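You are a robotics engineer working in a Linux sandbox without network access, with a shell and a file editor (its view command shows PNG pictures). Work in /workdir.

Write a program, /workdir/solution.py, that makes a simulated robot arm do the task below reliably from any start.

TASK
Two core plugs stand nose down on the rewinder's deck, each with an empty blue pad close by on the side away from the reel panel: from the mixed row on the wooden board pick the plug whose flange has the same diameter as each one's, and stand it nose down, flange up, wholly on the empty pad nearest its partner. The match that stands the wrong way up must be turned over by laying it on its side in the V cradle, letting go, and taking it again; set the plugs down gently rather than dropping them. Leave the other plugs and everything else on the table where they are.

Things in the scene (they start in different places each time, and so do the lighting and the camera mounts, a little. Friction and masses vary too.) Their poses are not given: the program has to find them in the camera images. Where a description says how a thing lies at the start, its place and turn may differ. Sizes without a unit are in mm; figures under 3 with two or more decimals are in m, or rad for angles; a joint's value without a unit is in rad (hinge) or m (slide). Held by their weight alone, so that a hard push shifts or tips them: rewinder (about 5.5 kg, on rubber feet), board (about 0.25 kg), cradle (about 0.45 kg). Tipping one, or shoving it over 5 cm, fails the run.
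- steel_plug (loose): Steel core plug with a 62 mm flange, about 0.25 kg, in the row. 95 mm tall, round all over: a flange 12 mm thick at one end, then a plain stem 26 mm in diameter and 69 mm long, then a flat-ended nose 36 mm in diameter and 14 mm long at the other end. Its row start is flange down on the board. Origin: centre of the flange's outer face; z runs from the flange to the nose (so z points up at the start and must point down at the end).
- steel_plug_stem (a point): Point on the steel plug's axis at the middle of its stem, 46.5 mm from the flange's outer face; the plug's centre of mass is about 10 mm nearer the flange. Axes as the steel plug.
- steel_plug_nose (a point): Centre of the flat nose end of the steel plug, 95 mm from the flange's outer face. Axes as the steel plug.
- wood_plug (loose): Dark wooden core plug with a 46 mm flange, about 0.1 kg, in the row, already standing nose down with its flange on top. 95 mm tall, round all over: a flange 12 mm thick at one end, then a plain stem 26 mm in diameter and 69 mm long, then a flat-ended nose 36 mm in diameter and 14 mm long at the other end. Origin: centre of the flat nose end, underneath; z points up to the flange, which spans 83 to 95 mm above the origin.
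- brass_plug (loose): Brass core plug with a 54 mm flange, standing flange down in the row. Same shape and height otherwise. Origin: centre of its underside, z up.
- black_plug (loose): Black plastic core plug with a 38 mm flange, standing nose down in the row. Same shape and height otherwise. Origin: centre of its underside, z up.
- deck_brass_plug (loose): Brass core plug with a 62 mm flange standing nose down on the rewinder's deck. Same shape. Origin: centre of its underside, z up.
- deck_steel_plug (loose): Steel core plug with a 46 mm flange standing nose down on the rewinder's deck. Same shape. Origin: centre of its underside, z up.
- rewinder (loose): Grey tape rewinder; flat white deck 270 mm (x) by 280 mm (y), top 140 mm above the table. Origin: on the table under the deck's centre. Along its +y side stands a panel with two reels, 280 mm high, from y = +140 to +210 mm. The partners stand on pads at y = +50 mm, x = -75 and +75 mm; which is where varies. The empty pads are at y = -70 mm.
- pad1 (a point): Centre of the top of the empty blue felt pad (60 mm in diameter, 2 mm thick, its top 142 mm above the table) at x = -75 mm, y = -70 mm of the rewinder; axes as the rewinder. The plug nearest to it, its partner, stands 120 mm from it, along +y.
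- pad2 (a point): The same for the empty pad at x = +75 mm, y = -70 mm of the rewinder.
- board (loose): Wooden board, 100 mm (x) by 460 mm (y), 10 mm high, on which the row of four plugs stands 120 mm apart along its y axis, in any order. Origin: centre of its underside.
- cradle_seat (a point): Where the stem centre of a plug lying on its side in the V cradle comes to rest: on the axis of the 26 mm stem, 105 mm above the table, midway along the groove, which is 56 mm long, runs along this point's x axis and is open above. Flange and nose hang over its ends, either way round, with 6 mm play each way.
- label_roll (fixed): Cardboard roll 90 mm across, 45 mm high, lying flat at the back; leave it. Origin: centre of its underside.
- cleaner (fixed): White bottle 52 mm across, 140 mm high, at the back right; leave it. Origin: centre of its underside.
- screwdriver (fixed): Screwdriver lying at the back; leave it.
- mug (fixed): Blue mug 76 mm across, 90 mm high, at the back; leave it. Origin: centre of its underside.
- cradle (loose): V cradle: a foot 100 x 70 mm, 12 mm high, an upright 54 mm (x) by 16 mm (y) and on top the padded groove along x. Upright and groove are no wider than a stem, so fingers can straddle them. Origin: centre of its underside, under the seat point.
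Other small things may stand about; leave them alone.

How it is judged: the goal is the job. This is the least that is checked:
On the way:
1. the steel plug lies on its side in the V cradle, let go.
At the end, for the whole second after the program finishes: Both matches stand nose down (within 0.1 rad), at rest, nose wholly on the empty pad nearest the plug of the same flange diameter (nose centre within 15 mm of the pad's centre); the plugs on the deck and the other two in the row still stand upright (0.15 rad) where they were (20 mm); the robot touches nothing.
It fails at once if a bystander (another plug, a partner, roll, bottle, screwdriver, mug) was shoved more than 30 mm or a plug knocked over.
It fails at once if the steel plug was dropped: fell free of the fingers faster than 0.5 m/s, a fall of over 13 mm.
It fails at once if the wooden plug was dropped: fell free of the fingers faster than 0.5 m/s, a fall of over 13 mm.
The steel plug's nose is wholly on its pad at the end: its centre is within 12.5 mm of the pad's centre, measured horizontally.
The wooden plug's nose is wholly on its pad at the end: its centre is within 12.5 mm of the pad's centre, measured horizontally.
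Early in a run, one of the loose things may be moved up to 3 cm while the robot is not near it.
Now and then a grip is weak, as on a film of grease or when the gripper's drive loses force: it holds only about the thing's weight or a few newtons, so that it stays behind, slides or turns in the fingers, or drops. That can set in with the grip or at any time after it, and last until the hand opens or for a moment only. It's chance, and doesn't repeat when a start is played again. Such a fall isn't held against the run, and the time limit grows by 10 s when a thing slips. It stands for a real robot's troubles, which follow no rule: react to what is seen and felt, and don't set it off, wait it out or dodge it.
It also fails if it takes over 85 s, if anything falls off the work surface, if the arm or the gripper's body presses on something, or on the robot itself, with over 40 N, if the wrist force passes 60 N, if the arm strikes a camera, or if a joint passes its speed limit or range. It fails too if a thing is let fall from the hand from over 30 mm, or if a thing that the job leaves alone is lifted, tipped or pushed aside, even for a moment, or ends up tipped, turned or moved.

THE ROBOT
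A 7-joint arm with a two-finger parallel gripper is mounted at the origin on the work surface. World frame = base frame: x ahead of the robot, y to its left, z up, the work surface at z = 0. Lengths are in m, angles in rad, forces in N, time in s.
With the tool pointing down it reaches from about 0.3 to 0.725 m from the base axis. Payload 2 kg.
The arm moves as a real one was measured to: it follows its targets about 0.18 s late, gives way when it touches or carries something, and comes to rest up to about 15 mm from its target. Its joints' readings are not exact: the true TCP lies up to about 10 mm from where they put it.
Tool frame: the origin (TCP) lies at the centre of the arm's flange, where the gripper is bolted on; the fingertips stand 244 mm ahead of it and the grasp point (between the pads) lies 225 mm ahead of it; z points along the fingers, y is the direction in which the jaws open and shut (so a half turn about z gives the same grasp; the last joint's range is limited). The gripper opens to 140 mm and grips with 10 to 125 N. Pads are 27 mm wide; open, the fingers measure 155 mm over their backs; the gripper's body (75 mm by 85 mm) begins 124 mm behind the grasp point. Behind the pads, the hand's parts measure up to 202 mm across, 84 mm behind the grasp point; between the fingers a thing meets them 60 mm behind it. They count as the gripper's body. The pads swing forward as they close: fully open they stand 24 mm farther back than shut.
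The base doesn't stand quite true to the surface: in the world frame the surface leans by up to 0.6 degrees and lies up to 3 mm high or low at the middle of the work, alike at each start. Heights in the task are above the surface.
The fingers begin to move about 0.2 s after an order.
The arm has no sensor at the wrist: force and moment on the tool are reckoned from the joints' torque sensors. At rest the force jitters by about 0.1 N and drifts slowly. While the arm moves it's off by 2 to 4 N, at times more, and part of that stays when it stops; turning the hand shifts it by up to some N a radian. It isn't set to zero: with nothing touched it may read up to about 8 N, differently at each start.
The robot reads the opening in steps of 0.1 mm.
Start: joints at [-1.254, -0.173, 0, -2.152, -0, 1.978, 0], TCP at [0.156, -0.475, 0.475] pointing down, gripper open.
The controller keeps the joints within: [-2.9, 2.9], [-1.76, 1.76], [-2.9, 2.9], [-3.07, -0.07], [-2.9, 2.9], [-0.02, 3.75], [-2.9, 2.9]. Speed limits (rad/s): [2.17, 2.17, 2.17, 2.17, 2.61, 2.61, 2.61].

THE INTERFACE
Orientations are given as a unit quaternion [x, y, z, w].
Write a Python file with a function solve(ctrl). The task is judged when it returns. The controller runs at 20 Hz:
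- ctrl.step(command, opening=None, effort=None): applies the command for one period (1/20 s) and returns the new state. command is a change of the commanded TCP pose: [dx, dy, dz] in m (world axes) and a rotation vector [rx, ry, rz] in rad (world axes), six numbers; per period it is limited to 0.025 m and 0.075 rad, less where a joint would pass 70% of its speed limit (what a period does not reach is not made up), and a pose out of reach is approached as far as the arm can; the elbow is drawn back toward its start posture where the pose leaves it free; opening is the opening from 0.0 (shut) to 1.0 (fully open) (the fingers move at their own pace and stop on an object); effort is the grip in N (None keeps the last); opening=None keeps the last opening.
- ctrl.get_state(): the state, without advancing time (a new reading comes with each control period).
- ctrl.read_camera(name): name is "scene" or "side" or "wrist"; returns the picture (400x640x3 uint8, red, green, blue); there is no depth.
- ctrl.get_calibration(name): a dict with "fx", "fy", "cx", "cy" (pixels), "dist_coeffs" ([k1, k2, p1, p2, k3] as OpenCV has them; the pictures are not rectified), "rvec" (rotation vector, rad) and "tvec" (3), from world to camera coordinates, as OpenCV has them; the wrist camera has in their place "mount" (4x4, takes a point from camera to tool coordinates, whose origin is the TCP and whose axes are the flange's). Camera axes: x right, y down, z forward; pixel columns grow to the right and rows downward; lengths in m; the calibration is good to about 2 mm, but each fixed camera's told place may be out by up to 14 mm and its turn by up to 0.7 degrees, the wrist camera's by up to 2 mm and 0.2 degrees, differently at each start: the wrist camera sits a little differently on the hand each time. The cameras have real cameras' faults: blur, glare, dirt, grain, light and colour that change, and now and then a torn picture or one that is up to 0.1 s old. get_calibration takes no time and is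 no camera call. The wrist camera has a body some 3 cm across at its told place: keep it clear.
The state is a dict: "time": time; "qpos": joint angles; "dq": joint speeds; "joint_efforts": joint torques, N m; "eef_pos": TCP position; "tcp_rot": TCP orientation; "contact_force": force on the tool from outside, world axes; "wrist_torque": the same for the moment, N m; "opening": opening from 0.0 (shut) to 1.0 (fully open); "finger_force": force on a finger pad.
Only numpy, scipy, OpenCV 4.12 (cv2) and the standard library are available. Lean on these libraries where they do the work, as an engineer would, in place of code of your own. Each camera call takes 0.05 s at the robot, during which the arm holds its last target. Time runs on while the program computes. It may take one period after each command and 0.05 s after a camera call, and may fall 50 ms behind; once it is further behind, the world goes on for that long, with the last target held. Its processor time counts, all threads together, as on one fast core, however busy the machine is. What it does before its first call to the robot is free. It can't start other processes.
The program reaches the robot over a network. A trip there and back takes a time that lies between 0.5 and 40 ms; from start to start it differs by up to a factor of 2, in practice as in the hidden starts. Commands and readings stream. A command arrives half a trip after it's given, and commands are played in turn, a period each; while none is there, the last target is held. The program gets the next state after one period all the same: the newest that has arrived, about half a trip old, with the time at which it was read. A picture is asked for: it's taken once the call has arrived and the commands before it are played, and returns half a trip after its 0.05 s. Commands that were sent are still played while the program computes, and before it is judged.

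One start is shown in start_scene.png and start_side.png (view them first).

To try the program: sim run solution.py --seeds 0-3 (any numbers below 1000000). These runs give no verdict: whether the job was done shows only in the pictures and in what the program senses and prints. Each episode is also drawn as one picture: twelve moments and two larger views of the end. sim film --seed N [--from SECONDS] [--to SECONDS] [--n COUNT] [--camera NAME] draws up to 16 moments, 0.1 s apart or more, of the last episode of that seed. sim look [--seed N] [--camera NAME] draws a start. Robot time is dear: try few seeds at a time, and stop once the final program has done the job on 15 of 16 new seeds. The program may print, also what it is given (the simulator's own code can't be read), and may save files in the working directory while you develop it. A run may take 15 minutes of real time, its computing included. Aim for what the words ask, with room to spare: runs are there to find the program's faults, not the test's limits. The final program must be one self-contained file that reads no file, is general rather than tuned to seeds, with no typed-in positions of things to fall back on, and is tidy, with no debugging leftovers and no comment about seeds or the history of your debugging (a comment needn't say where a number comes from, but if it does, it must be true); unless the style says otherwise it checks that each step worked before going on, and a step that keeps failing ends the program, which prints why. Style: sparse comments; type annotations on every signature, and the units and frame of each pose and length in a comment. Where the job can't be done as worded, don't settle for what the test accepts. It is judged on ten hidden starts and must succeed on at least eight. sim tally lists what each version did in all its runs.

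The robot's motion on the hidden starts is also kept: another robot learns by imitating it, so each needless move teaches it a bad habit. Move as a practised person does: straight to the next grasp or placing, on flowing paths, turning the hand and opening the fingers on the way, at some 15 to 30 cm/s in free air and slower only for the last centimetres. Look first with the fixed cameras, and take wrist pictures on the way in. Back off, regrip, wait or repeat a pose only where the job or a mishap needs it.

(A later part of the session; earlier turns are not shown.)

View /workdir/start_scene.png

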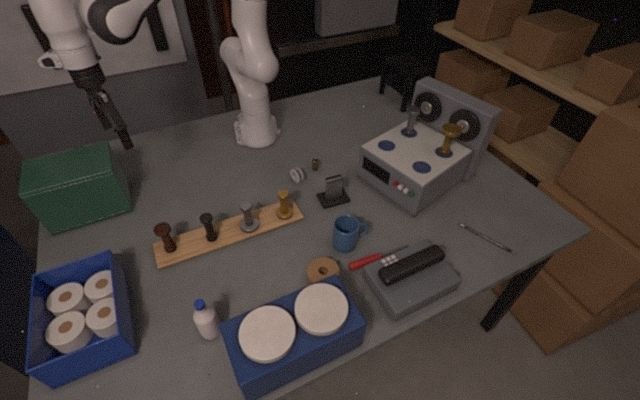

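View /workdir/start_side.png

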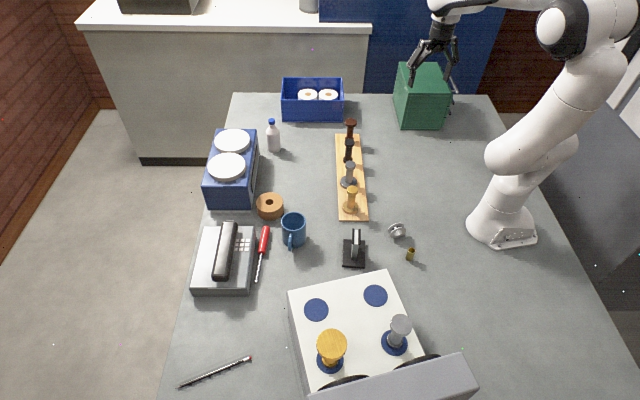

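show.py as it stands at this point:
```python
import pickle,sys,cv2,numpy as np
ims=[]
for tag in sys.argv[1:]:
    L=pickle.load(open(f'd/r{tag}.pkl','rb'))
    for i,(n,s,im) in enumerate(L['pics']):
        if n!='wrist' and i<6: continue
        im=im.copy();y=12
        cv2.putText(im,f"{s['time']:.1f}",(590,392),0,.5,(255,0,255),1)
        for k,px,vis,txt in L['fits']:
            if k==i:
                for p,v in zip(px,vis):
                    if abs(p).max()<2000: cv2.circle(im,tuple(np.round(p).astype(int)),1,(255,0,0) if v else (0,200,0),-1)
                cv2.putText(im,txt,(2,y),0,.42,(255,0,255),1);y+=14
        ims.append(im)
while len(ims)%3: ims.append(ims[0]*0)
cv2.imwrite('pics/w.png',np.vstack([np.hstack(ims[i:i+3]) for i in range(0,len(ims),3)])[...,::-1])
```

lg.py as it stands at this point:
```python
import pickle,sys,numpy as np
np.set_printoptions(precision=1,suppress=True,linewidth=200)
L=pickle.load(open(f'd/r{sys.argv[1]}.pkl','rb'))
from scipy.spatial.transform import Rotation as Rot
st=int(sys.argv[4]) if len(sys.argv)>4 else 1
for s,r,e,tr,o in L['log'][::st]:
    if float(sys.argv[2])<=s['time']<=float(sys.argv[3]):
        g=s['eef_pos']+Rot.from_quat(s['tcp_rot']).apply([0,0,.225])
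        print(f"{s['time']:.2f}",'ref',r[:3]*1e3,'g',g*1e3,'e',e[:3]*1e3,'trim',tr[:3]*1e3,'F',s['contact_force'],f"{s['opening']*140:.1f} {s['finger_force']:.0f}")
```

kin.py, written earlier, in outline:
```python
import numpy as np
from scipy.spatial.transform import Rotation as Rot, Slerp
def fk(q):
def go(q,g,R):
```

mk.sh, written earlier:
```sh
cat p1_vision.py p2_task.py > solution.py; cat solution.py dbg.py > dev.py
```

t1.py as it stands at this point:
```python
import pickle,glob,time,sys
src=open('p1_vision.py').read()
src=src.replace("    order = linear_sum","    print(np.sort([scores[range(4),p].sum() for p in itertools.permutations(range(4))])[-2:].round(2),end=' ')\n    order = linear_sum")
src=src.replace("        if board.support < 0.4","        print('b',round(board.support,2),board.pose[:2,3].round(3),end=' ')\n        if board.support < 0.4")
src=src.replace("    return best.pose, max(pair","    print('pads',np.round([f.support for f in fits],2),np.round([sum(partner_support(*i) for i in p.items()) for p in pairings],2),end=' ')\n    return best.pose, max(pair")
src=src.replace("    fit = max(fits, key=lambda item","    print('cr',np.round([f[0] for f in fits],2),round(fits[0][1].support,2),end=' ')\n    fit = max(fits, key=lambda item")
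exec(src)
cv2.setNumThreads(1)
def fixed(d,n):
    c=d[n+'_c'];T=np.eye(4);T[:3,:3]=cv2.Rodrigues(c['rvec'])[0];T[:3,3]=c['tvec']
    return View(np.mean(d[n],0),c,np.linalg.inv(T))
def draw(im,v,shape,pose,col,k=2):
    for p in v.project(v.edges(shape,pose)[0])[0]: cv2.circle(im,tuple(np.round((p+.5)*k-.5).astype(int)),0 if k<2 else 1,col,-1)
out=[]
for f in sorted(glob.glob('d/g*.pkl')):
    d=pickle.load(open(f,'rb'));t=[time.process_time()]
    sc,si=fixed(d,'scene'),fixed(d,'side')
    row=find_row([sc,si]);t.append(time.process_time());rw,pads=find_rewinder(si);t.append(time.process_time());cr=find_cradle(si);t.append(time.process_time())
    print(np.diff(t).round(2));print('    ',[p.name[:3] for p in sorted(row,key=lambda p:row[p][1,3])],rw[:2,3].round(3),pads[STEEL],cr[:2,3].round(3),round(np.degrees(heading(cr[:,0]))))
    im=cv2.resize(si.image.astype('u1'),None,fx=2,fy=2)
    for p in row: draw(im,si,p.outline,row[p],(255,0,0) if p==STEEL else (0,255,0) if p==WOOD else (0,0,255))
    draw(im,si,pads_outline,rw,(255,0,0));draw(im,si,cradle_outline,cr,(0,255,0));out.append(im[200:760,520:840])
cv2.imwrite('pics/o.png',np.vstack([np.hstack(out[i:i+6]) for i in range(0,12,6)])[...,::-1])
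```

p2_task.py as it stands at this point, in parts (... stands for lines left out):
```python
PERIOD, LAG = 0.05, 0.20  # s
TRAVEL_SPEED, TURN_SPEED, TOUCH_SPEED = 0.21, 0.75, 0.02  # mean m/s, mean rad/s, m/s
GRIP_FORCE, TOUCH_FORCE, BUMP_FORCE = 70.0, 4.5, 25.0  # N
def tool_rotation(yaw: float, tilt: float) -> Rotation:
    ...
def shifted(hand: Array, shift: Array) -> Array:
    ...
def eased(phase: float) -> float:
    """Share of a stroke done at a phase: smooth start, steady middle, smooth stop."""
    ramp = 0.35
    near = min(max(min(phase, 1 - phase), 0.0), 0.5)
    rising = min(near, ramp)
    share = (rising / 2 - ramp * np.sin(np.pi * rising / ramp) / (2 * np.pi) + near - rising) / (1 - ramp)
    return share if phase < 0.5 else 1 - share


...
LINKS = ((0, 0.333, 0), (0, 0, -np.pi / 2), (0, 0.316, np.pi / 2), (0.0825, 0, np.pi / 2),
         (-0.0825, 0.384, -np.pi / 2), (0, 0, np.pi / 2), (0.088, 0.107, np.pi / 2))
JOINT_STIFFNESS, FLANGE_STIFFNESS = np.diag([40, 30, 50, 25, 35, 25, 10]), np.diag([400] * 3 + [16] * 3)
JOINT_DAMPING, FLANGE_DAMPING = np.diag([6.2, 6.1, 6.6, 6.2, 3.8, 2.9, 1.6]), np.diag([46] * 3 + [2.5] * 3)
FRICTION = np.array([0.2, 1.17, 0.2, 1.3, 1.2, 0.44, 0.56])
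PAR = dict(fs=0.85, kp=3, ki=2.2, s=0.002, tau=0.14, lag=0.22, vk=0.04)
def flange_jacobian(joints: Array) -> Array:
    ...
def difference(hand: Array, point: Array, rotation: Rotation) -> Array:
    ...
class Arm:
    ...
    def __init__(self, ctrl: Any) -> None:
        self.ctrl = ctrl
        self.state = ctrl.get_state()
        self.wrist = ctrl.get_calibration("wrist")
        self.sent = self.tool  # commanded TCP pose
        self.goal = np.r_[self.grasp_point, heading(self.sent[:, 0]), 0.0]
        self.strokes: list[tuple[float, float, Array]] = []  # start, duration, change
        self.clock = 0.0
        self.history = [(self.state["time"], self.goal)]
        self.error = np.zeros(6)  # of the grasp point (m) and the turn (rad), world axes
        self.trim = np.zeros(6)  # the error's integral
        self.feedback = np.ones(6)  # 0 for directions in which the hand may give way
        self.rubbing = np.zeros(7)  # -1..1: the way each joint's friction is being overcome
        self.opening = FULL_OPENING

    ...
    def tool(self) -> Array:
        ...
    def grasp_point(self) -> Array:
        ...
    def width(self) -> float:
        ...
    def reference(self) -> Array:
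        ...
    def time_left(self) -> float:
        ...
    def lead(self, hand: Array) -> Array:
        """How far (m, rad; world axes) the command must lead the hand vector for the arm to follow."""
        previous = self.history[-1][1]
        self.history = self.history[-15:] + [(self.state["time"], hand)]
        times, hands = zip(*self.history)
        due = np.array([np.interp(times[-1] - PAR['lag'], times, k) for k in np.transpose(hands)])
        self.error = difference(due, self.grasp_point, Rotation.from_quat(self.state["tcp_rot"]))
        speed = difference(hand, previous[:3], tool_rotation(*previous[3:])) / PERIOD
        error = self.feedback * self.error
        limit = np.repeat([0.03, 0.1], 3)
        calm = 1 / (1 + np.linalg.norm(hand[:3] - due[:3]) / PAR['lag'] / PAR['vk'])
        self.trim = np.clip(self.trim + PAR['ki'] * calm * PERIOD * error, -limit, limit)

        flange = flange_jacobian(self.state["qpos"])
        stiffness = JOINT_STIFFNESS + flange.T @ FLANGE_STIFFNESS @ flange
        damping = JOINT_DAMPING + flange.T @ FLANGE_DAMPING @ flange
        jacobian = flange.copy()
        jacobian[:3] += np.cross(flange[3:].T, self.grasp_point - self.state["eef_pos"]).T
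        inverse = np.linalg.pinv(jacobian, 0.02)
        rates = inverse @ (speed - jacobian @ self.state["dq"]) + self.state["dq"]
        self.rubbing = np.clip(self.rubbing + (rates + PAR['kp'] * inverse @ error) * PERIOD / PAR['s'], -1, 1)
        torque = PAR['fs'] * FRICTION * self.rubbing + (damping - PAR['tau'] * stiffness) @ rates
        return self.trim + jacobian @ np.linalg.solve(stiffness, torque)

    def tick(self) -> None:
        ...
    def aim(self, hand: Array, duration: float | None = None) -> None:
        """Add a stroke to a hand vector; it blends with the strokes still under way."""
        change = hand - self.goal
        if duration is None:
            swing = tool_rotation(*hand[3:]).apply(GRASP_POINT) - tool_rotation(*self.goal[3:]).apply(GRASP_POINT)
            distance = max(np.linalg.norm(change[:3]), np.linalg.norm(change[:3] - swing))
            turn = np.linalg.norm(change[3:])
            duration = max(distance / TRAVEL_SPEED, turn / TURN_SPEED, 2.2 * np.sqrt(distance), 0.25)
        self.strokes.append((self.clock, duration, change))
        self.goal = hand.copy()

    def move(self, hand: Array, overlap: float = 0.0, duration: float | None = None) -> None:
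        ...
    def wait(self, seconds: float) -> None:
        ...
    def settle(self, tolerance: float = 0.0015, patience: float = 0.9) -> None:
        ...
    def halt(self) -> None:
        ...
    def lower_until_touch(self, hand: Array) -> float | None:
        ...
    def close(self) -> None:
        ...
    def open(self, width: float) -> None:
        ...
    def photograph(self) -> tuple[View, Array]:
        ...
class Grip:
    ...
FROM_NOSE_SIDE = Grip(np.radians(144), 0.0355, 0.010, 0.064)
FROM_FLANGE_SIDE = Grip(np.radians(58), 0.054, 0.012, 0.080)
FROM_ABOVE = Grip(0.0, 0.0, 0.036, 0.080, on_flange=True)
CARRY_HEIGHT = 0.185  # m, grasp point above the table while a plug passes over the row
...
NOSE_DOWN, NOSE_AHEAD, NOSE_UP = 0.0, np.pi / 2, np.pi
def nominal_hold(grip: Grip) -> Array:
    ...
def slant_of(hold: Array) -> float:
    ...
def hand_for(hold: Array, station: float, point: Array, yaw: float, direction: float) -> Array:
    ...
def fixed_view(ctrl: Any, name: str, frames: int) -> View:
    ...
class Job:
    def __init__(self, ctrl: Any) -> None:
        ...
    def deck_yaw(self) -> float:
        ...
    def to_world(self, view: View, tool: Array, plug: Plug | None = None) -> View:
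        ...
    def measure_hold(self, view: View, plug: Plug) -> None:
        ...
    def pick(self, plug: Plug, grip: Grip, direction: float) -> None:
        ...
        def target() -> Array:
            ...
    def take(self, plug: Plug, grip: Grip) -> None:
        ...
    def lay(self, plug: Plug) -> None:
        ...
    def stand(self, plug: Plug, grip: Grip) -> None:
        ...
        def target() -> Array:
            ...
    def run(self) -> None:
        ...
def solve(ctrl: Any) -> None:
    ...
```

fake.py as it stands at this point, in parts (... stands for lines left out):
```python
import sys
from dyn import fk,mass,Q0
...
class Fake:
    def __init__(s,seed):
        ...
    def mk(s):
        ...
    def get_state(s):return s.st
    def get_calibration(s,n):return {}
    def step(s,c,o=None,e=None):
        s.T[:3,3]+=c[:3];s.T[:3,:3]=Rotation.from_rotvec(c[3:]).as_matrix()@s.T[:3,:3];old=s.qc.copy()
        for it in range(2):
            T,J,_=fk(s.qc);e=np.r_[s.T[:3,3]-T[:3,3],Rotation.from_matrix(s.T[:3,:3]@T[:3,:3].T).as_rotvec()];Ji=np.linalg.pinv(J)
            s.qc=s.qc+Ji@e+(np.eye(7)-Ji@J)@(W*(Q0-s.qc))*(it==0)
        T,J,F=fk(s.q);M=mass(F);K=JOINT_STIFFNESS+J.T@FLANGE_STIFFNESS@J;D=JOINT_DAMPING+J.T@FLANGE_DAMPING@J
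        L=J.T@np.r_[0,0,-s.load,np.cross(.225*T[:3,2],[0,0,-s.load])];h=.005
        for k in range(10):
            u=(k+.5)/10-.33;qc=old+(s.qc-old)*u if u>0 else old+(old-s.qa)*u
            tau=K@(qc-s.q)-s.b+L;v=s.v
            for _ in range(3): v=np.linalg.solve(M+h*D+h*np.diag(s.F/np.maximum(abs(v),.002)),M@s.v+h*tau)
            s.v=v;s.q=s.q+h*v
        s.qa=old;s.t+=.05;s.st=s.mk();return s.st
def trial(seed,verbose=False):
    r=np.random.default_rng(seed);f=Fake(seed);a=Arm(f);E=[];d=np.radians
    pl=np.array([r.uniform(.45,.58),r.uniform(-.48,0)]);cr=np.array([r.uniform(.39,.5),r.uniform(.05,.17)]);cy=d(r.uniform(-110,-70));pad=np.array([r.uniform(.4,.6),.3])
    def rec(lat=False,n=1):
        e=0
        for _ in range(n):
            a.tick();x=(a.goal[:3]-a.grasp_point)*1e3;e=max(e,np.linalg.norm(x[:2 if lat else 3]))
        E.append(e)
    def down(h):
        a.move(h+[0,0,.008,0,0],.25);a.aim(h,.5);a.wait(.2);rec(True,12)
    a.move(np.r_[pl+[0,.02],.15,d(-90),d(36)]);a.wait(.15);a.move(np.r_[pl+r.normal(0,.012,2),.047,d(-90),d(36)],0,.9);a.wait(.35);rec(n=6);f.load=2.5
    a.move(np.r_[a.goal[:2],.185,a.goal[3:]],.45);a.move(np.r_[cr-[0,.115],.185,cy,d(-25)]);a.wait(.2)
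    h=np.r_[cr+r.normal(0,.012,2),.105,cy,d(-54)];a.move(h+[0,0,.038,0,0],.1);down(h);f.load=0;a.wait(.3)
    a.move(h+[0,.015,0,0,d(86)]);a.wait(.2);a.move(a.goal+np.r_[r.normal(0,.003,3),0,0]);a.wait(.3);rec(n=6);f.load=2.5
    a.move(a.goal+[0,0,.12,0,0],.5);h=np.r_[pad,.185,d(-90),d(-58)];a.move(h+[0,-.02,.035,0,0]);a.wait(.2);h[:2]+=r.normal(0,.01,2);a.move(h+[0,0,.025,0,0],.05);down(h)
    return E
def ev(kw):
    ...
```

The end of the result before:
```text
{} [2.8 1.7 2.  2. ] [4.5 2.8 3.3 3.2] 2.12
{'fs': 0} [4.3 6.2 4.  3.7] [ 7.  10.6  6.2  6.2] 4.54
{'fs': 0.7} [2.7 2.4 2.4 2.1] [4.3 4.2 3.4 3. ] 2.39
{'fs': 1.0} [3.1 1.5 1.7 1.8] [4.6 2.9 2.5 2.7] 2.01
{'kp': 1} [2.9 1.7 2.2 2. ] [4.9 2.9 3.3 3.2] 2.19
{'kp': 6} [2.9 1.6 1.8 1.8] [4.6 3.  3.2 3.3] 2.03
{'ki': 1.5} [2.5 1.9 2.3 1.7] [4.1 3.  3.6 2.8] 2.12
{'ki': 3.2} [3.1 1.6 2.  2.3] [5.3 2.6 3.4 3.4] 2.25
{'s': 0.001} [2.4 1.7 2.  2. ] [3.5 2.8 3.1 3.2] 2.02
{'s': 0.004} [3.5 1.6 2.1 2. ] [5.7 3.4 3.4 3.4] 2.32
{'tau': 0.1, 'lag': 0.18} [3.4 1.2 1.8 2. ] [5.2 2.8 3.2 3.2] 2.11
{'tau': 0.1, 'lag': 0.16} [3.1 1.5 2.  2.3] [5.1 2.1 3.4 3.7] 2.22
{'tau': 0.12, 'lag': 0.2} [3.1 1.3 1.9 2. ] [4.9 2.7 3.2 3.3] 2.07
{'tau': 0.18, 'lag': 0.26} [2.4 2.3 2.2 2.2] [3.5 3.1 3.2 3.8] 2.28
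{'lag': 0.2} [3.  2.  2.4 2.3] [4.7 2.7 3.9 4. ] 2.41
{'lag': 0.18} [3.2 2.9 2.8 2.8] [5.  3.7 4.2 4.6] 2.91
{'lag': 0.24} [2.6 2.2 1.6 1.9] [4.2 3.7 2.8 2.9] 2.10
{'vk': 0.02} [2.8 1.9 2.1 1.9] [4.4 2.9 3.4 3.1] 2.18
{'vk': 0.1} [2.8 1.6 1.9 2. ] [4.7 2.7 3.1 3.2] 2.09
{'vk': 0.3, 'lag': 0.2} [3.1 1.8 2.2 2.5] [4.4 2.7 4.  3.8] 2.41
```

```bash
cd /workdir; sed -i "s/PAR = dict.*/PAR = dict(fs=0.9, kp=4, ki=2.0, s=0.0012, tau=0.13, lag=0.22, vk=0.06)/" p2_task.py; sh mk.sh; cat > ex2s.py <<'E'

def _run(self):
    arm=self.arm;d=np.radians;arm.opening=.026
    yaw=wrap(heading(self.cradle[:,0]),self.deck_yaw,np.pi)
    ah=np.array([np.cos(yaw),np.sin(yaw),0]);lat=np.cross(UP,ah)
    arm.move(np.r_[.45,-.15,.25,yaw,0],.5)
    for a,l,z,t in [(.13,0,.185,-25),(.24,0,.18,-54),(.06,.075,.17,-54),(.06,-.075,.17,-54),(0,.07,.15,-54),(0.04,0,.17,0),(0,0,.16,32),(0,0,.14,32)]:
        c=self.cradle[:3,3]*(1,1,0)
        arm.move(np.r_[c+a*ah+l*lat+z*UP,yaw,d(t)]);arm.wait(.2)
        e=[]
        for k in range(3): e.append((1e3*(arm.goal[:3]-arm.grasp_point)).round(1));arm.wait(.2)
        print('   err',*e,np.degrees(arm.error[3:]).round(1))
        view,tool=arm.photograph()
        f=search(self.to_world(view,tool),cradle_outline,turned(self.cradle,(-.08,0,.08)),grid(.05,.002),(.02,.02,.02,0,0,.2))
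        if f.support>.5: self.cradle=f.pose
Job.run=_run
E
cat dev.py ex2s.py > ex2.py; sim run ex2.py --seeds 0-1
```

```text
seed 0: ran (18.86 s, 0.93 s of it while the program computed)
  peaks (forces smoothed over 0.04 s; joint_speed as a share of its limit): {'wrist_N': 2.21, 'joint_speed': 0.5}
  printed:
       err [ 0.2 -5.   2.1] [-2.4 -2.   0.8] [-2.2  0.7  0.5] [-0.   0.  -0.1]
    4.6 cradle sup 0.81 seen 0.98 d [  9.5 -36.5  -0.1] [-0.   0.  -3.6] at [402.1 148.2  -0.1] 0.09s
       err [1.2 7.1 7.8] [-0.4  3.4  1.4] [-1.7  0.6 -3.2] [ 0.1  0.2 -0.5]
    6.7 cradle sup 0.66 seen 1.00 d [-5.6 -1.1 -7.3] [-0.   0.  -0.2] at [396.5 147.1  -7.5] 0.07s
       err [ 0.6 -7.5 -0.2] [-0.1 -1.8  0.9] [-0.2  1.9  1.1] [ 0.1 -0.1  0.3]
    8.7 cradle sup 0.78 seen 0.34 d [-0.9  6.2 -2.5] [-0.   0.   0.2] at [395.7 153.3 -10. ] 0.04s
       err [ 0.7  3.6 -1.5] [ 2.8  1.  -1.2] [ 2.2 -1.  -0.2] [-0.1  0.  -0.1]
    10.4 cradle sup 0.79 seen 0.24 d [ 0.8  0.5 -0.4] [0.  0.  0.4] at [396.4 153.9 -10.4] 0.06s
       err [-0.  -5.4  3.3] [-1.8 -4.2  2.9] [-2.  -1.4  0.9] [ 0.1  0.1 -0. ]
    12.2 cradle sup 0.50 seen 0.13 d [41.4 -1.6  0.3] [ 0.  -0.   2.3] at [437.8 152.2 -10.1] 0.05s
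       err [ 0.3  0.5 -0.5] [-0.5  2.4  0.3] [-0.4  1.4  0.5] [0.2 0.4 0.2]
    14.3 cradle sup 0.62 seen 1.00 d [-31.8  -2.6   1.5] [ 0.  -0.  -3.1] at [406.  149.6  -8.5] 0.07s
       err [ 3.2 -4.3  1.9] [-1.9 -2.1  2.1] [-2.1  0.2  1.3] [0.1 0.1 0.4]
    16.2 cradle sup 0.64 seen 0.89 d [6.4 0.7 6. ] [ 0.  -0.   0.9] at [412.4 150.2  -2.5] 0.07s
       err [-1.4  2.2 -1.1] [-0.9  1.3  2.9] [-0.4 -0.7  2.1] [-0.1  0.1 -0. ]
    17.5 cradle sup 0.60 seen 0.89 d [-0.9  1.3  1.5] [ 0. -0. -0.] at [411.5 151.6  -1. ] 0.04s
    tag 542753
seed 1: ran (18.85 s, 0.98 s of it while the program computed)
  peaks (forces smoothed over 0.04 s; joint_speed as a share of its limit): {'wrist_N': 2.19, 'joint_speed': 0.48}
  printed:
       err [-1.5 -4.5  3.2] [-2.4 -3.4  1.8] [-1.7 -0.5  0.4] [-0.1  0.   0.1]
    4.4 cradle sup 0.59 seen 1.00 d [ 26.2 -18.4  -2.6] [-0.   0.  -3.6] at [455.5 124.5  -2.6] 0.07s
       err [1.4 7.6 8.1] [-0.7  4.1  1.8] [-1.9  0.6 -3.3] [ 0.1  0.2 -0.6]
    6.5 cradle sup 0.69 seen 1.00 d [-6.5 -0.9 -4.8] [-0.   0.  -0.2] at [449.  123.6  -7.4] 0.07s
       err [-0.6 -8.7 -0. ] [-1.  -2.8  0.7] [-0.4  1.4  1. ] [ 0.1 -0.1  0.3]
    8.4 cradle sup 0.71 seen 0.36 d [ -2.1  14.2 -12.4] [-0. -0. -0.] at [446.9 137.9 -19.8] 0.04s
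       err [ 1.2  0.4 -3.3] [ 4.5  1.5 -0.6] [4.  0.9 0.8] [ 0.  -0.  -0.1]
    10.2 cradle sup 0.56 seen 0.21 d [ 8.  2. -2.] [0.  0.  2.1] at [454.9 139.9 -21.8] 0.07s
       err [-0.8 -4.5  3.8] [-2.9 -4.2  3.6] [-3.1 -2.4  1.2] [ 0.1  0.1 -0.1]
    12.1 cradle sup 0.60 seen 0.12 d [37.7 -9.3 -1.4] [0.  0.  0.4] at [492.6 130.5 -23.2] 0.04s
       err [ 0.2 -0.2 -1.4] [-0.6  2.8 -0. ] [-0.8  2.7  0.6] [0.3 0.3 0.3]
    14.3 cradle sup 0.56 seen 1.00 d [-33.4  -6.5   9.3] [-0.  -0.  -2.3] at [459.2 124.1 -13.8] 0.07s
       err [ 1.9 -7.4  4.9] [-1.6 -3.4  3.5] [-3.5  0.9  0.4] [0.4 0.5 0.5]
    16.1 cradle sup 0.58 seen 0.87 d [ 6.4  0.1 10.5] [-0.  -0.   0.7] at [465.6 124.2  -3.3] 0.07s
       err [ 0.4  1.1 -0.9] [0.1 0.8 3.4] [-0.2 -0.2  2.3] [ 0.   0.1 -0. ]
    17.4 cradle sup 0.54 seen 0.89 d [-0.7  1.5  1.2] [-0.  -0.  -0.1] at [464.9 125.7  -2.1] 0.07s
    tag 525122
seed 0 drawn, picture: /workdir/pics/film_19_0.png
seed 1 drawn, picture: /workdir/pics/film_19_1.png
2 run
```

```bash
cd /workdir; python3 show.py 542753 525122; cp d/r542753.pkl d/ex2_0.pkl; cp d/r525122.pkl d/ex2_1.pkl;  python3 lg.py 542753 4.6 8.8 2
```

View /workdir/pics/w.png

```text
4.76 ref [435.1  61.7 185. ] g [435.4  61.6 185. ] e [-0.7  0.7  0.2] trim [-0.9  1.   1.4] F [ 1.5  2.5 -3.3] 26.0 0
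4.86 ref [436.   59.  184.9] g [435.3  61.8 185.1] e [-0.3 -0.  -0. ] trim [-1.   1.1  1.4] F [ 0.8  2.4 -3.2] 26.0 0
4.96 ref [438.8  50.2 184.6] g [435.6  61.5 185.4] e [-0.2 -0.4 -0.3] trim [-1.   1.   1.4] F [ 0.3  3.5 -4. ] 26.0 0
5.06 ref [443.7  35.  184. ] g [436.3  59.8 186.7] e [-0.1 -1.2 -1. ] trim [-1.   1.   1.3] F [ 2.1  3.5 -2.6] 26.0 0
5.16 ref [449.6  16.8 183.4] g [438.3  54.  188.7] e [ 1.1 -5.3 -3. ] trim [-1.   0.7  1.2] F [-0.9  3.9 -1.8] 26.0 0
5.26 ref [455.5  -1.5 182.7] g [442.5  42.8 190.3] e [  2.5 -10.8  -5.5] trim [-0.9  0.3  0.9] F [ 1.3  3.3 -0.4] 26.0 0
5.36 ref [461.4 -19.9 182.1] g [448.3  26.  190.4] e [  3.1 -14.5  -7. ] trim [-0.7 -0.4  0.6] F [ 1.6  3.4 -0.6] 26.0 0
5.46 ref [467.4 -38.3 181.4] g [454.9   5.9 189. ] e [  2.8 -14.   -6.9] trim [-0.6 -1.   0.3] F [ 1.1  3.1 -2. ] 26.0 0
5.56 ref [473.1 -56.2 180.8] g [461.8 -15.  187. ] e [  1.9 -11.7  -5.8] trim [-0.5 -1.6 -0. ] F [ 0.7  2.  -1.5] 26.0 0
5.66 ref [477.5 -69.9 180.3] g [468.7 -35.2 185. ] e [ 0.9 -9.5 -4.4] trim [-0.4 -2.1 -0.2] F [ 3.   1.2 -0.9] 26.0 0
5.76 ref [479.8 -77.  180.1] g [474.9 -54.1 182.4] e [-0.1 -7.8 -2.9] trim [-0.4 -2.7 -0.5] F [ 1.4  2.7 -2.2] 26.0 0
5.86 ref [480.4 -78.6 180. ] g [478.6 -69.9 178.2] e [-0.4 -4.9 -0.1] trim [-0.5 -3.2 -0.5] F [ 3.7  0.4 -0.5] 26.0 0
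5.96 ref [480.4 -78.7 180. ] g [479.3 -80.5 173.7] e [0.2 0.  4.2] trim [-0.5 -3.4 -0.1] F [ 2.  -0.7 -0.5] 26.0 0
6.06 ref [480.4 -78.7 180. ] g [479.  -85.3 171.7] e [1.3 5.1 7.7] trim [-0.3 -2.6  1.3] F [ 1.8  1.4 -2. ] 26.0 0
6.16 ref [480.4 -78.7 180. ] g [479.3 -85.4 173.4] e [1.2 7.1 7.8] trim [-0.  -1.2  2.9] F [ 1.8  2.  -1.7] 26.0 0
6.26 ref [480.4 -78.7 180. ] g [480.2 -83.1 176.9] e [0.7 5.7 4.9] trim [0.1 0.  4. ] F [ 1.8  1.4 -2.1] 26.0 0
6.36 ref [480.4 -78.7 180. ] g [481.2 -81.  180.1] e [-0.4  3.4  1.4] trim [0.1 0.8 4.5] F [ 2.6  1.1 -0.4] 26.0 0
6.46 ref [480.4 -78.7 180. ] g [481.9 -79.7 182.5] e [-1.3  1.6 -1.5] trim [-0.1  1.2  4.3] F [ 1.5  1.8 -0.2] 26.0 0
6.56 ref [480.4 -78.7 180. ] g [482.1 -79.  183.6] e [-1.7  0.6 -3.2] trim [-0.4  1.4  3.8] F [ 1.2  1.1 -0.9] 26.0 0
6.66 ref [480.4 -78.7 180. ] g [481.9 -78.5 183.7] e [-1.6  0.1 -3.8] trim [-0.7  1.4  3. ] F [ 1.7  2.2 -0.4] 26.0 0
6.90 ref [480.4 -78.4 180. ] g [481.3 -77.9 182.1] e [-1.3 -0.7 -2.9] trim [-1.   1.3  2.4] F [1.1 2.2 0.2] 26.0 0
7.00 ref [480.6 -71.9 179.7] g [481.  -78.  181.7] e [-0.8 -0.5 -1.9] trim [-1.2  1.2  2.1] F [ 0.7  2.  -0.8] 26.0 0
7.10 ref [481.3 -52.4 178.6] g [480.8 -76.8 181.1] e [-0.5  0.1 -1.6] trim [-1.2  1.2  1.9] F [1.  1.4 0. ] 26.0 0
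7.20 ref [482.3 -23.2 177.1] g [480.6 -69.7 179.9] e [-0.1  0.6 -0.7] trim [-1.2  1.2  1.9] F [ 2.5  0.9 -0.9] 26.0 0
7.30 ref [483.3   7.5 175.5] g [481.2 -51.9 179.4] e [ 0.3  5.1 -0.7] trim [-1.2  1.4  1.9] F [ 2.1 -2.7 -1.2] 26.0 0
7.40 ref [484.4  38.3 174. ] g [482.9 -24.7 179.1] e [ 0.1 10.  -1.8] trim [-1.2  1.6  1.8] F [ 1.6 -1.3 -0.2] 26.0 0
7.50 ref [485.4  69.  172.4] g [485.    8.  178.4] e [-0.9 10.2 -3. ] trim [-1.2  2.   1.7] F [2.9 1.2 0.3] 26.0 0
7.60 ref [486.4  96.1 171. ] g [486.4  42.2 177.2] e [-1.6  7.  -3.6] trim [-1.3  2.3  1.6] F [ 3.5  0.9 -0.5] 26.0 0
7.70 ref [486.9 111.4 170.2] g [487.1  75.  175.4] e [-1.7  3.8 -3.7] trim [-1.3  2.4  1.5] F [ 2.3  2.4 -1.5] 26.0 0
7.80 ref [487.  114.8 170. ] g [487.2 101.9 173.6] e [-1.   1.7 -3.3] trim [-1.4  2.6  1.3] F [ 1.7  2.1 -0.4] 26.0 0
7.90 ref [487.  114.9 170. ] g [486.9 118.1 171.9] e [-0.2 -2.5 -2.4] trim [-1.5  2.4  0.9] F [ 2.6  3.9 -0.6] 26.0 0
8.00 ref [487.  114.9 170. ] g [486.5 122.8 170.7] e [ 0.4 -7.1 -1.2] trim [-1.4  1.2  0.7] F [1.5 2.2 0.3] 26.0 0
8.10 ref [487.  114.9 170. ] g [486.4 121.3 169.8] e [ 0.6 -7.5 -0.2] trim [-1.3 -0.3  0.6] F [ 2.7  2.8 -0.4] 26.0 0
8.20 ref [487.  114.9 170. ] g [486.8 118.3 169.3] e [ 0.5 -5.   0.5] trim [-1.2 -1.4  0.6] F [1.6 1.3 0. ] 26.0 0
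8.30 ref [487.  114.9 170. ] g [487.3 115.3 169. ] e [-0.1 -1.8  0.9] trim [-1.2 -2.   0.8] F [1.4 1.5 0.2] 26.0 0
8.40 ref [487.  114.9 170. ] g [487.3 113.4 168.9] e [-0.3  0.7  1. ] trim [-1.2 -1.9  1. ] F [ 0.8  1.7 -0.2] 26.0 0
8.50 ref [487.  114.9 170. ] g [487.2 112.7 168.9] e [-0.2  1.9  1.1] trim [-1.3 -1.6  1.2] F [ 2.3  1.8 -0.3] 26.0 0
8.60 ref [487.  114.9 170. ] g [487.  112.8 169. ] e [-0.1  2.1  1.1] trim [-1.3 -1.2  1.4] F [ 2.1  1.5 -0.6] 26.0 0
8.78 ref [486.7 114.8 170. ] g [486.7 113.  169.5] e [0.2 1.9 0.7] trim [-1.3 -0.8  1.6] F [ 2.5  1.6 -0.8] 26.0 0
```

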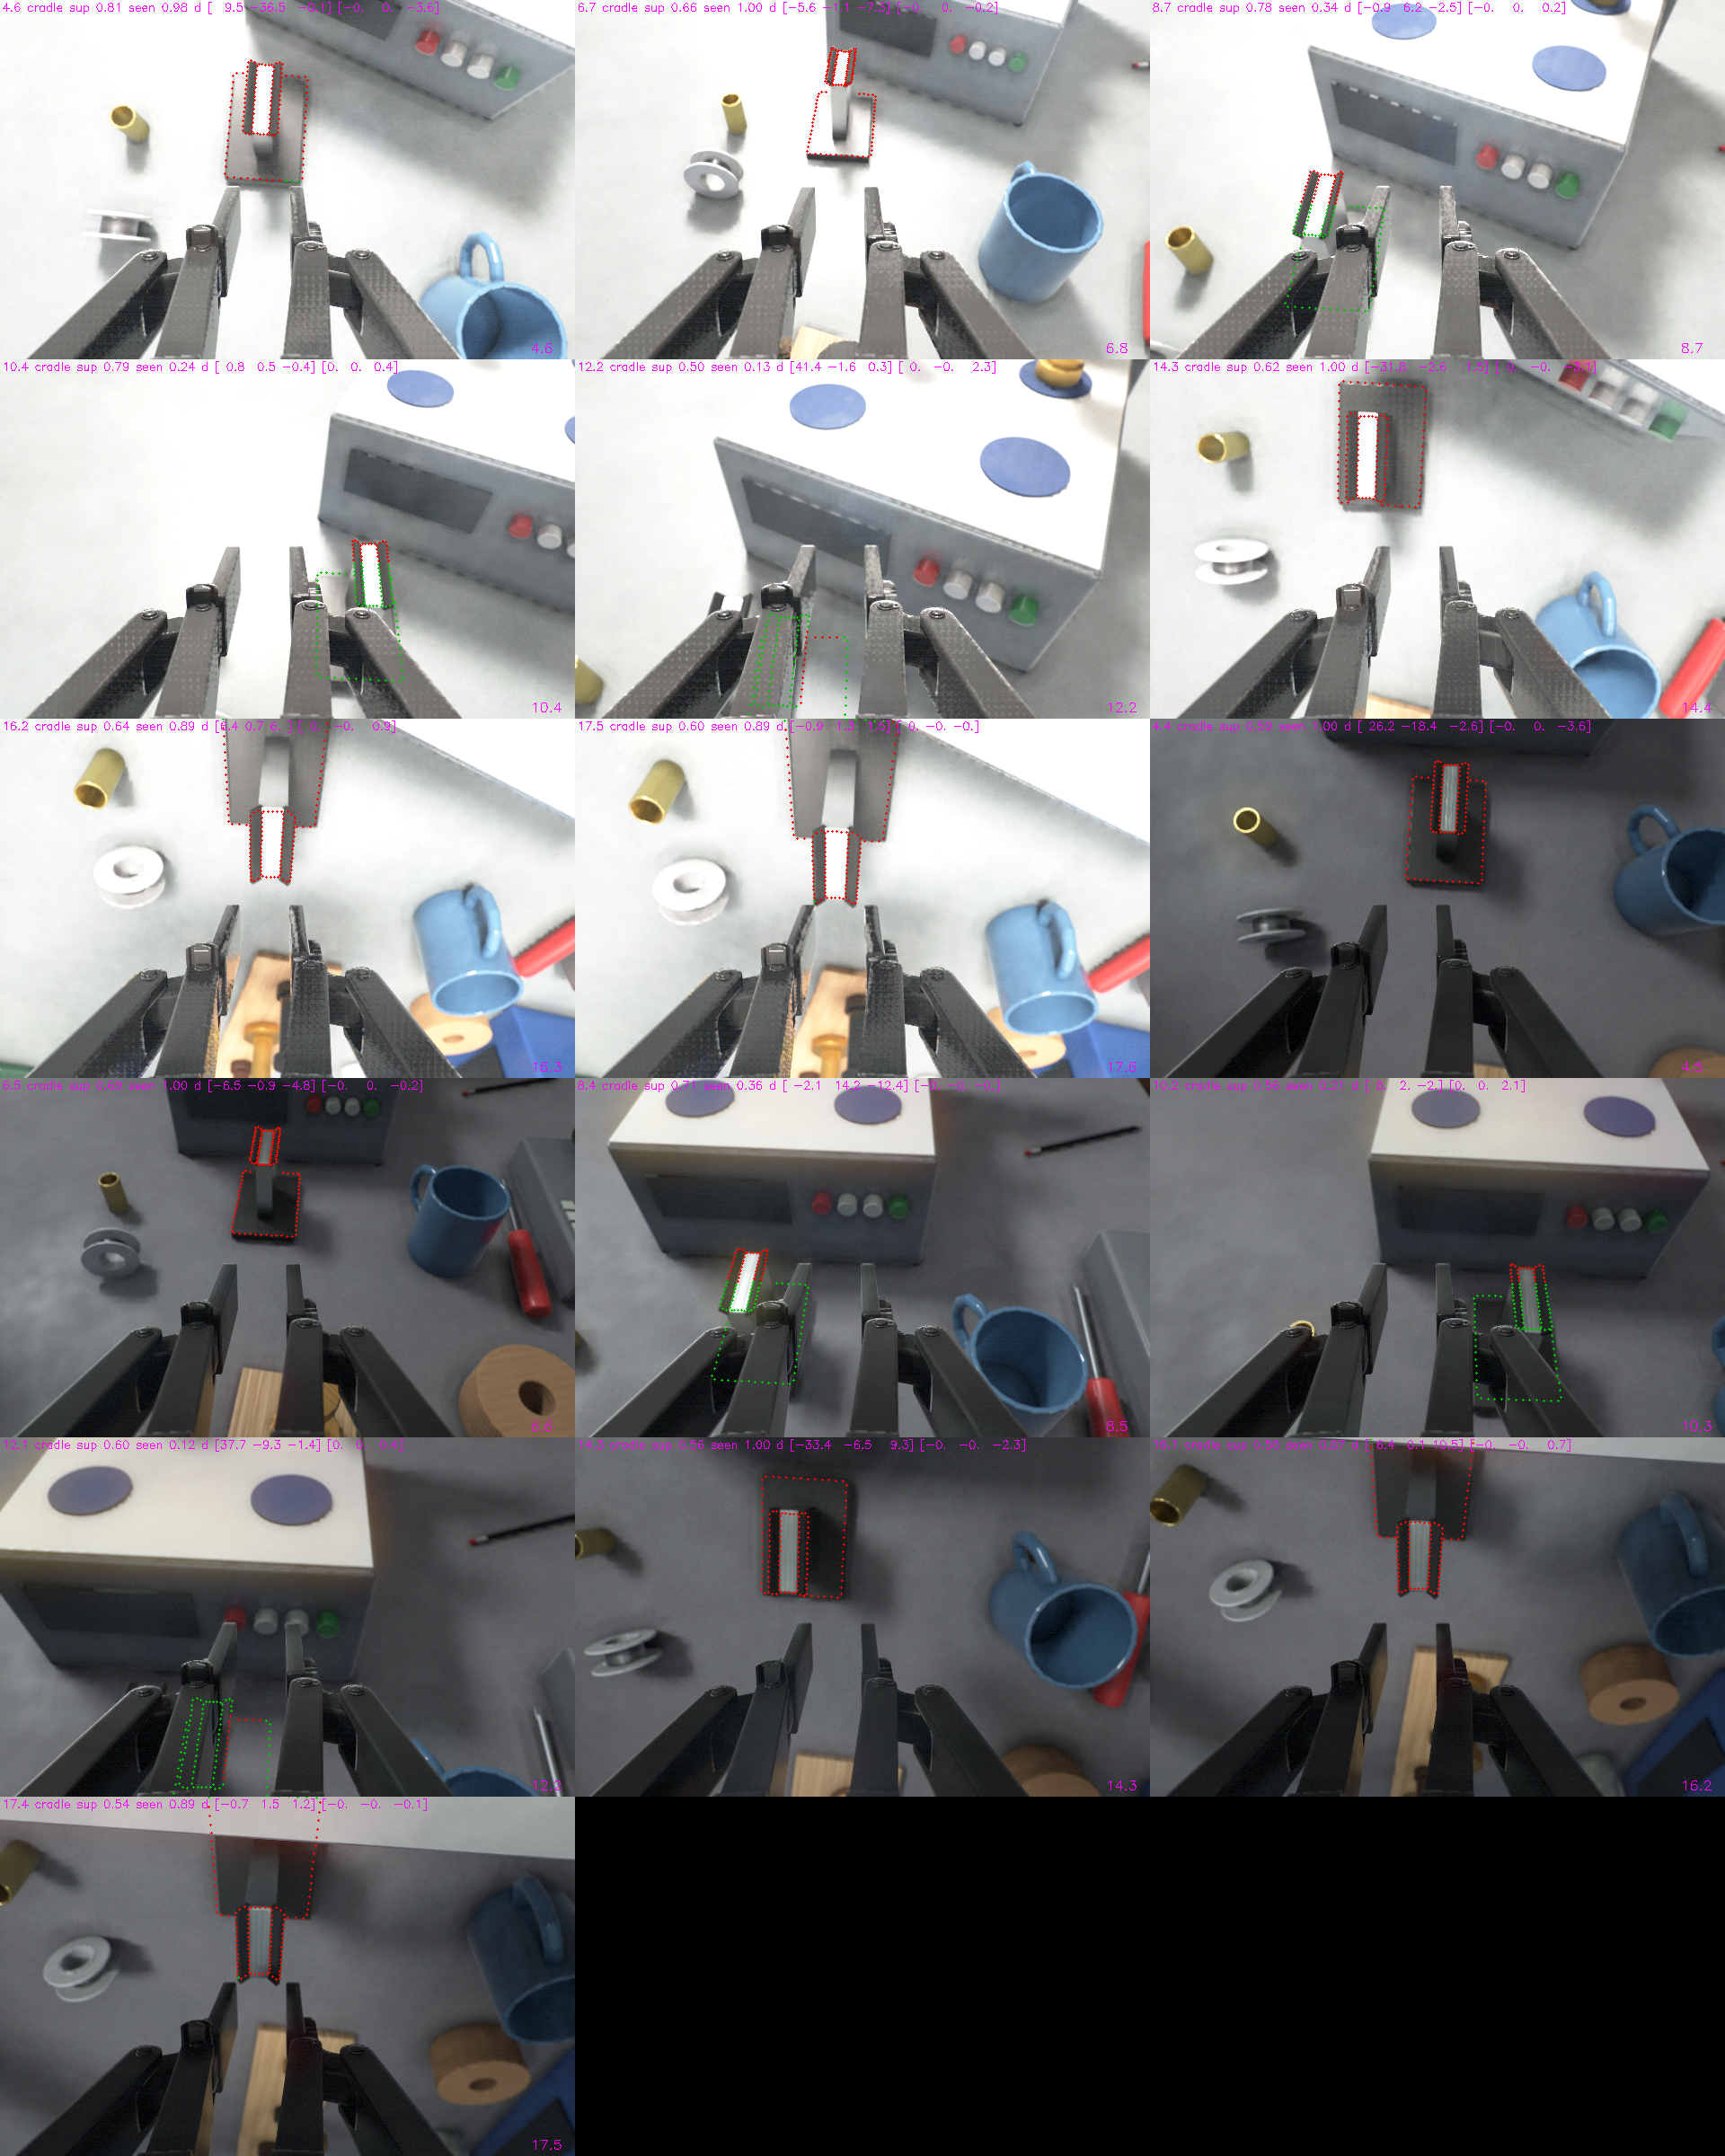

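```bash
cd /workdir; cat > cal.py <<'E'
import pickle,sys
from kin import fk
from scipy.optimize import least_squares
exec(open('p1_vision.py').read()+open('p2_task.py').read())
np.set_printoptions(precision=1,suppress=True,linewidth=200)
obs=[]
for si,(f,cr,rw) in enumerate([('ex2_0',make_pose((.402,.149,-.003),np.radians(105.5)),make_pose((.483,.39,0),-.1)),('ex2_1',make_pose((.456,.124,-.003),np.radians(90)),make_pose((.48,.35,0),.05))]):
    L=pickle.load(open(f'd/{f}.pkl','rb'));c=L['cal']['wrist']
    for k,(n,s,im) in enumerate([p for p in L['pics'] if p[0]=='wrist']):
        T=fk(s['qpos'])[0];v=View(im,c,T@c['mount'],[transform(T,x) for x in finger_solids(.026)[:3]+finger_solids(.026)[5:8]] )
        if k in (0,1,5,6,7):
            r=search(v,cradle_outline,[cr],grid(.02,.002),(.02,.02,.02,0,0,.2));obs.append((si,0,s['qpos'],np.linalg.inv(T)@r.pose));print(si,k,'cr',round(r.support,2),r.pose[:3,3]*1e3,np.degrees(heading(r.pose[:,0])).round(1))
        if k in (2,4):
            r=search(v,pads_outline,turned(rw,(-.08,0,.08)),grid(.04,.002),(.02,.02,.02,0.005,0.005,.2));obs.append((si,1,s['qpos'],np.linalg.inv(T)@r.pose));print(si,k,'rw',round(r.support,2),transform(r.pose,(0,-.07,.142))*1e3)
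def res(p,sel):
    out=[]
    for si in sel:
        for o,pt in ((0,(0,0,.092)),(1,(0,-.07,.142))):
            X=np.array([transform(fk(q+p)[0]@P,pt) for s,oo,q,P in obs if s==si and oo==o]);out.append((X-X.mean(0)).ravel()*1e3)
            if o==0: out.append([(X[:,2].mean()-.092)*300])
    return np.r_[np.concatenate(out),p/.01]
for sel in ([0],[1],[0,1]):
    r=least_squares(res,np.zeros(7),args=(sel,));print(sel,r.x*1e3,res(np.zeros(7),sel).std(),r.fun.std())
print(r.fun)
A=[];B=[]
for f in ('ex2_0','ex2_1'):
    L=pickle.load(open(f'd/{f}.pkl','rb'))['log'];t=np.array([x[0]['time'] for x in L]);R=np.array([x[1][:3] for x in L]);G=np.array([x[0]['eef_pos']+Rotation.from_quat(x[0]['tcp_rot']).apply(GRASP_POINT) for x in L]);Tr=np.array([x[3][:3] for x in L])
    V=np.gradient(R,axis=0)*20;Ac=np.gradient(V,axis=0)*20
    for ax in range(3):
      for d in (4,5,6):
        X=np.c_[V[:-d,ax],Ac[:-d,ax],Tr[:-d,ax],Tr[:-d,ax]*0+1];y=G[d:,ax]-R[:-d,ax];c=np.linalg.lstsq(X,y,rcond=None)[0];print(f,ax,d,c*1e3,(y-X@c).std()*1e3)
E
python3 cal.py
```

```text
0 0 cr 0.81 [402.  148.3  -0.2] 105.4
0 1 cr 0.66 [396.6 147.6  -7.8] 105.2
0 2 rw 0.81 [473.4 319.  130.7]
0 4 rw 0.82 [474.2 319.9 132.7]
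0 5 cr 0.55 [407.3 153.1   4.2] 105.8
0 6 cr 0.64 [412.2 150.8  -2.1] 106.0
0 7 cr 0.61 [411.5 151.8  -0.4] 105.9
1 0 cr 0.59 [455.2 124.6  -2.7] 90.8
1 1 cr 0.69 [449.1 124.   -7.9] 90.5
1 2 rw 0.95 [457.7 287.7 133.9]
1 4 rw 0.93 [458.6 288.7 136.1]
1 5 cr 0.53 [460.4 124.1  -6.7] 90.7
1 6 cr 0.58 [465.3 123.8  -3.4] 91.4
1 7 cr 0.54 [465.  126.   -1.5] 91.3
[0] [ -0.  -10.2  21.6  -9.1  17.3   7.1  -4. ] 3.080368348878881 1.487457876852903
[1] [ -0.  -15.5   4.1 -13.7  19.4   8.4   1.4] 2.8023911150356007 1.0151038885841899
[0, 1] [ -0.  -16.8  13.3 -13.9  19.    8.6  -5.2] 3.1402782987026336 1.3307406822606718
[-1.8 -1.4  0.9 -0.4  0.3 -0.8  0.3  2.6  4.8  1.4 -1.4 -3.6  0.4 -0.1 -1.4  0.3  0.2  0.1 -0.6 -0.2 -0.1  0.6 -1.  -1.2  1.4 -0.5 -0.2  1.7  0.2 -0.  -2.6  0.8 -0.4 -1.3  0.4  1.8  0.8 -0.5  0.3
 -0.1 -0.8 -0.3  0.1  0.8 -0.  -1.7  1.3 -1.4  1.9  0.9 -0.5]
ex2_0 0 4 [  2.6   1.7 914.6   0.7] 1.6218454421420605
ex2_0 0 5 [ 51.9   2.9 953.8   0.8] 1.6155665280629583
ex2_0 0 6 [100.2   6.2 982.4   0.8] 1.715249660578295
ex2_0 1 4 [  -5.6   -0.2 1461.2    0.2] 2.297344367793426
ex2_0 1 5 [  45.8    0.1 1401.     0.2] 2.2392261044666637
ex2_0 1 6 [  96.6    2.7 1323.9    0.2] 2.272615840385222
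ex2_0 2 4 [-13.6   0.6 951.4  -1.2] 2.1538815422834445
ex2_0 2 5 [  36.1    0.2 1019.9   -1.3] 2.115564687314205
ex2_0 2 6 [  86.     1.6 1036.5   -1.3] 2.1112498640594084
ex2_1 0 4 [ -4.8   2.2 908.2   0.3] 1.814702798062916
ex2_1 0 5 [ 44.4   3.  964.6   0.4] 1.788258750624521
ex2_1 0 6 [  92.7    6.  1005.6    0.4] 1.8710978059672285
ex2_1 1 4 [ -14.7    0.2 1417.2    0.4] 2.493328973942016
ex2_1 1 5 [  36.7    0.  1375.1    0.4] 2.4362075569925628
ex2_1 1 6 [  88.     2.1 1298.5    0.3] 2.4572567697986933
ex2_1 2 4 [ -28.    -0.  1047.5   -1.5] 2.3209503396255506
ex2_1 2 5 [  23.4   -0.6 1103.5   -1.5] 2.2706242088571975
ex2_1 2 6 [  75.3    0.6 1101.8   -1.5] 2.2593874837972883
```

```bash
cd /workdir; export OMP_NUM_THREADS=1 OPENBLAS_NUM_THREADS=1; cat > rep.py <<'E'
import pickle,fake,dyn,numpy as np
from fake import *
from multiprocessing import Pool
l,p,c=pickle.load(open('d/ex1.pkl','rb'))
def run(a):
    ms,ds=a
    fake.mass=lambda F:dyn.mass(F)*ms
    fake.JOINT_DAMPING=JOINT_DAMPING*ds[0];fake.FLANGE_DAMPING=FLANGE_DAMPING*ds[1]
    f=Fake(0);f.F=FRICTION.copy();f.b=np.array([0,-.68,.07,-.12,.07,.03,-.14]);E=[];t=0
    for s,P,q in l[:460]:
        if s['time']-t>.09: f.step(np.zeros(6))
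        t=s['time']
        st=f.step(np.r_[P-f.T[:3,3],(Rotation.from_quat(q)*Rotation.from_matrix(f.T[:3,:3]).inv()).as_rotvec()])
        g=lambda s:s['eef_pos']+Rotation.from_quat(s['tcp_rot']).apply(GRASP_POINT)
        E.append(g(st)-g(s))
    E=np.array(E)*1e3;return a,E.std(0).round(2).tolist(),np.diff(E,axis=0).std().round(3)
for x in Pool(4).map(run,[(m,d) for m in (1,1.3,1.6,2) for d in ((1,1),(1.2,1.2),(.85,.85))]):print(x)
E
python3 rep.py
```

```text
((1, (1, 1)), [3.02, 3.03, 1.34], np.float64(0.257))
((1, (1.2, 1.2)), [1.77, 1.89, 0.91], np.float64(0.179))
((1, (0.85, 0.85)), [4.07, 4.07, 1.8], np.float64(0.341))
((1.3, (1, 1)), [2.98, 3.06, 1.26], np.float64(0.238))
((1.3, (1.2, 1.2)), [1.69, 1.84, 0.74], np.float64(0.152))
((1.3, (0.85, 0.85)), [4.06, 4.13, 1.77], np.float64(0.328))
((1.6, (1, 1)), [2.98, 3.13, 1.39], np.float64(0.239))
((1.6, (1.2, 1.2)), [1.65, 1.85, 0.83], np.float64(0.148))
((1.6, (0.85, 0.85)), [4.08, 4.23, 1.93], np.float64(0.333))
((2, (1, 1)), [3.06, 3.3, 1.88], np.float64(0.275))
((2, (1.2, 1.2)), [1.69, 1.98, 1.33], np.float64(0.185))
((2, (0.85, 0.85)), [4.2, 4.45, 2.42], np.float64(0.37))
```

```bash
cd /workdir; export OMP_NUM_THREADS=1 OPENBLAS_NUM_THREADS=1; sed -i 's/u=(k+.5)\/10-.33/u=(k+.5)\/10-.95/; s/M=mass(F)/M=1.35*mass(F)/' fake.py
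python3 - <<'E'
s=open('p2_task.py').read()
s=s.replace("        return self.trim + jacobian @ np.linalg.solve(stiffness, torque)","        push = PAR['ka'] * (speed - self.speed) / PERIOD\n        self.speed = speed\n        return self.trim + push * np.repeat([1, PAR['kr']], 3) + jacobian @ np.linalg.solve(stiffness, torque)")
s=s.replace("        self.rubbing = np.zeros(7)","        self.speed = np.zeros(6)\n        self.rubbing = np.zeros(7)")
s=s.replace("vk=0.06)","vk=0.06, ka=0, kr=0, sq=2.2, ramp=.35)").replace("2.2 * np.sqrt(distance)","PAR['sq'] * np.sqrt(distance)").replace("ramp = 0.35","ramp = PAR['ramp']")
open('p2_task.py','w').write(s)
s=open('fake.py').read()
s=s.replace("d(-25)]);a.wait(.2)","d(-54)]);a.wait(.2);rec(n=6)").replace("a.move(h+[0,-.02,.035,0,0]);a.wait(.2)","a.move(h+[0,-.02,.035,0,0]);a.wait(.2);rec(n=4)").replace("    return E","    return E+[a.clock/10]")
open('fake.py','w').write(s)
E
python3 fake.py "[{},dict(ka=.004),dict(ka=.008),dict(ka=.008,kr=1),dict(ka=.012),dict(sq=2.8),dict(sq=2.8,ramp=.5),dict(sq=2.8,ramp=.45,ka=.005),dict(tau=.17,lag=.26),dict(tau=.17,lag=.26,ka=.005),dict(tau=.17,lag=.26,ka=.005,sq=2.8,ramp=.45),dict(lag=.24),dict(lag=.24,ka=.006),dict(lag=.24,ka=.006,ki=1.3),dict(lag=.24,ka=.006,vk=.02),dict(lag=.24,ka=.006,vk=.02,sq=2.8,ramp=.45)]"
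```

```text
{} [5.2 3.6 6.  3.4 4.3 2.9 1.7] [7.1 4.6 7.2 5.  5.8 3.9 1.7] 3.87
{'ka': 0.004} [4.2 3.6 5.1 3.4 4.3 2.3 1.7] [5.5 4.5 5.9 4.8 5.7 3.2 1.7] 3.52
{'ka': 0.008} [3.7 3.8 4.6 3.5 4.5 2.  1.7] [4.3 4.6 5.2 4.7 5.7 2.9 1.7] 3.38
{'ka': 0.008, 'kr': 1} [3.6 2.6 4.5 3.8 4.  2.1 1.7] [4.3 3.9 5.1 4.9 5.3 3.3 1.7] 3.17
{'ka': 0.012} [3.8 4.  5.  3.6 4.8 2.2 1.7] [4.5 4.8 5.4 4.7 5.6 3.3 1.7] 3.60
{'sq': 2.8} [5.2 3.4 2.  3.4 4.3 2.6 1.7] [7.1 4.5 3.6 5.  5.7 3.6 1.8] 3.24
{'sq': 2.8, 'ramp': 0.5} [5.7 3.4 2.1 3.1 3.7 2.6 1.7] [7.8 4.4 3.7 4.2 4.2 3.6 1.8] 3.19
{'sq': 2.8, 'ramp': 0.45, 'ka': 0.005} [4.2 3.4 2.  3.2 3.9 2.1 1.7] [5.7 4.5 3.7 4.4 4.4 2.8 1.8] 2.92
{'tau': 0.17, 'lag': 0.26} [5.2 3.5 6.8 3.7 5.1 2.9 1.7] [6.7 5.2 8.  5.2 6.8 4.1 1.7] 4.14
{'tau': 0.17, 'lag': 0.26, 'ka': 0.005} [5.  3.5 5.8 3.8 5.  2.6 1.7] [6.6 5.1 6.4 5.1 6.6 4.3 1.7] 3.92
{'tau': 0.17, 'lag': 0.26, 'ka': 0.005, 'sq': 2.8, 'ramp': 0.45} [5.  3.3 2.5 3.6 3.9 2.2 1.7] [5.6 4.4 3.7 5.1 5.1 3.1 1.8] 3.19
{'lag': 0.24} [5.3 3.6 4.7 2.6 4.3 2.5 1.7] [7.2 5.5 6.  4.  6.2 3.3 1.7] 3.52
{'lag': 0.24, 'ka': 0.006} [3.5 3.6 3.5 2.6 4.3 2.1 1.7] [4.6 5.4 4.3 3.7 6.1 3.6 1.7] 3.03
{'lag': 0.24, 'ka': 0.006, 'ki': 1.3} [3.1 4.1 3.1 2.6 5.5 1.9 1.7] [4.  5.7 4.2 3.7 6.8 3.5 1.7] 3.13
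{'lag': 0.24, 'ka': 0.006, 'vk': 0.02} [3.5 3.8 3.7 2.8 5.2 2.1 1.7] [4.8 5.2 5.  4.  6.4 3.6 1.7] 3.24
{'lag': 0.24, 'ka': 0.006, 'vk': 0.02, 'sq': 2.8, 'ramp': 0.45} [3.9 2.7 1.8 2.6 3.6 1.7 1.7] [5.7 4.3 3.3 3.8 4.7 2.6 1.8] 2.58
```

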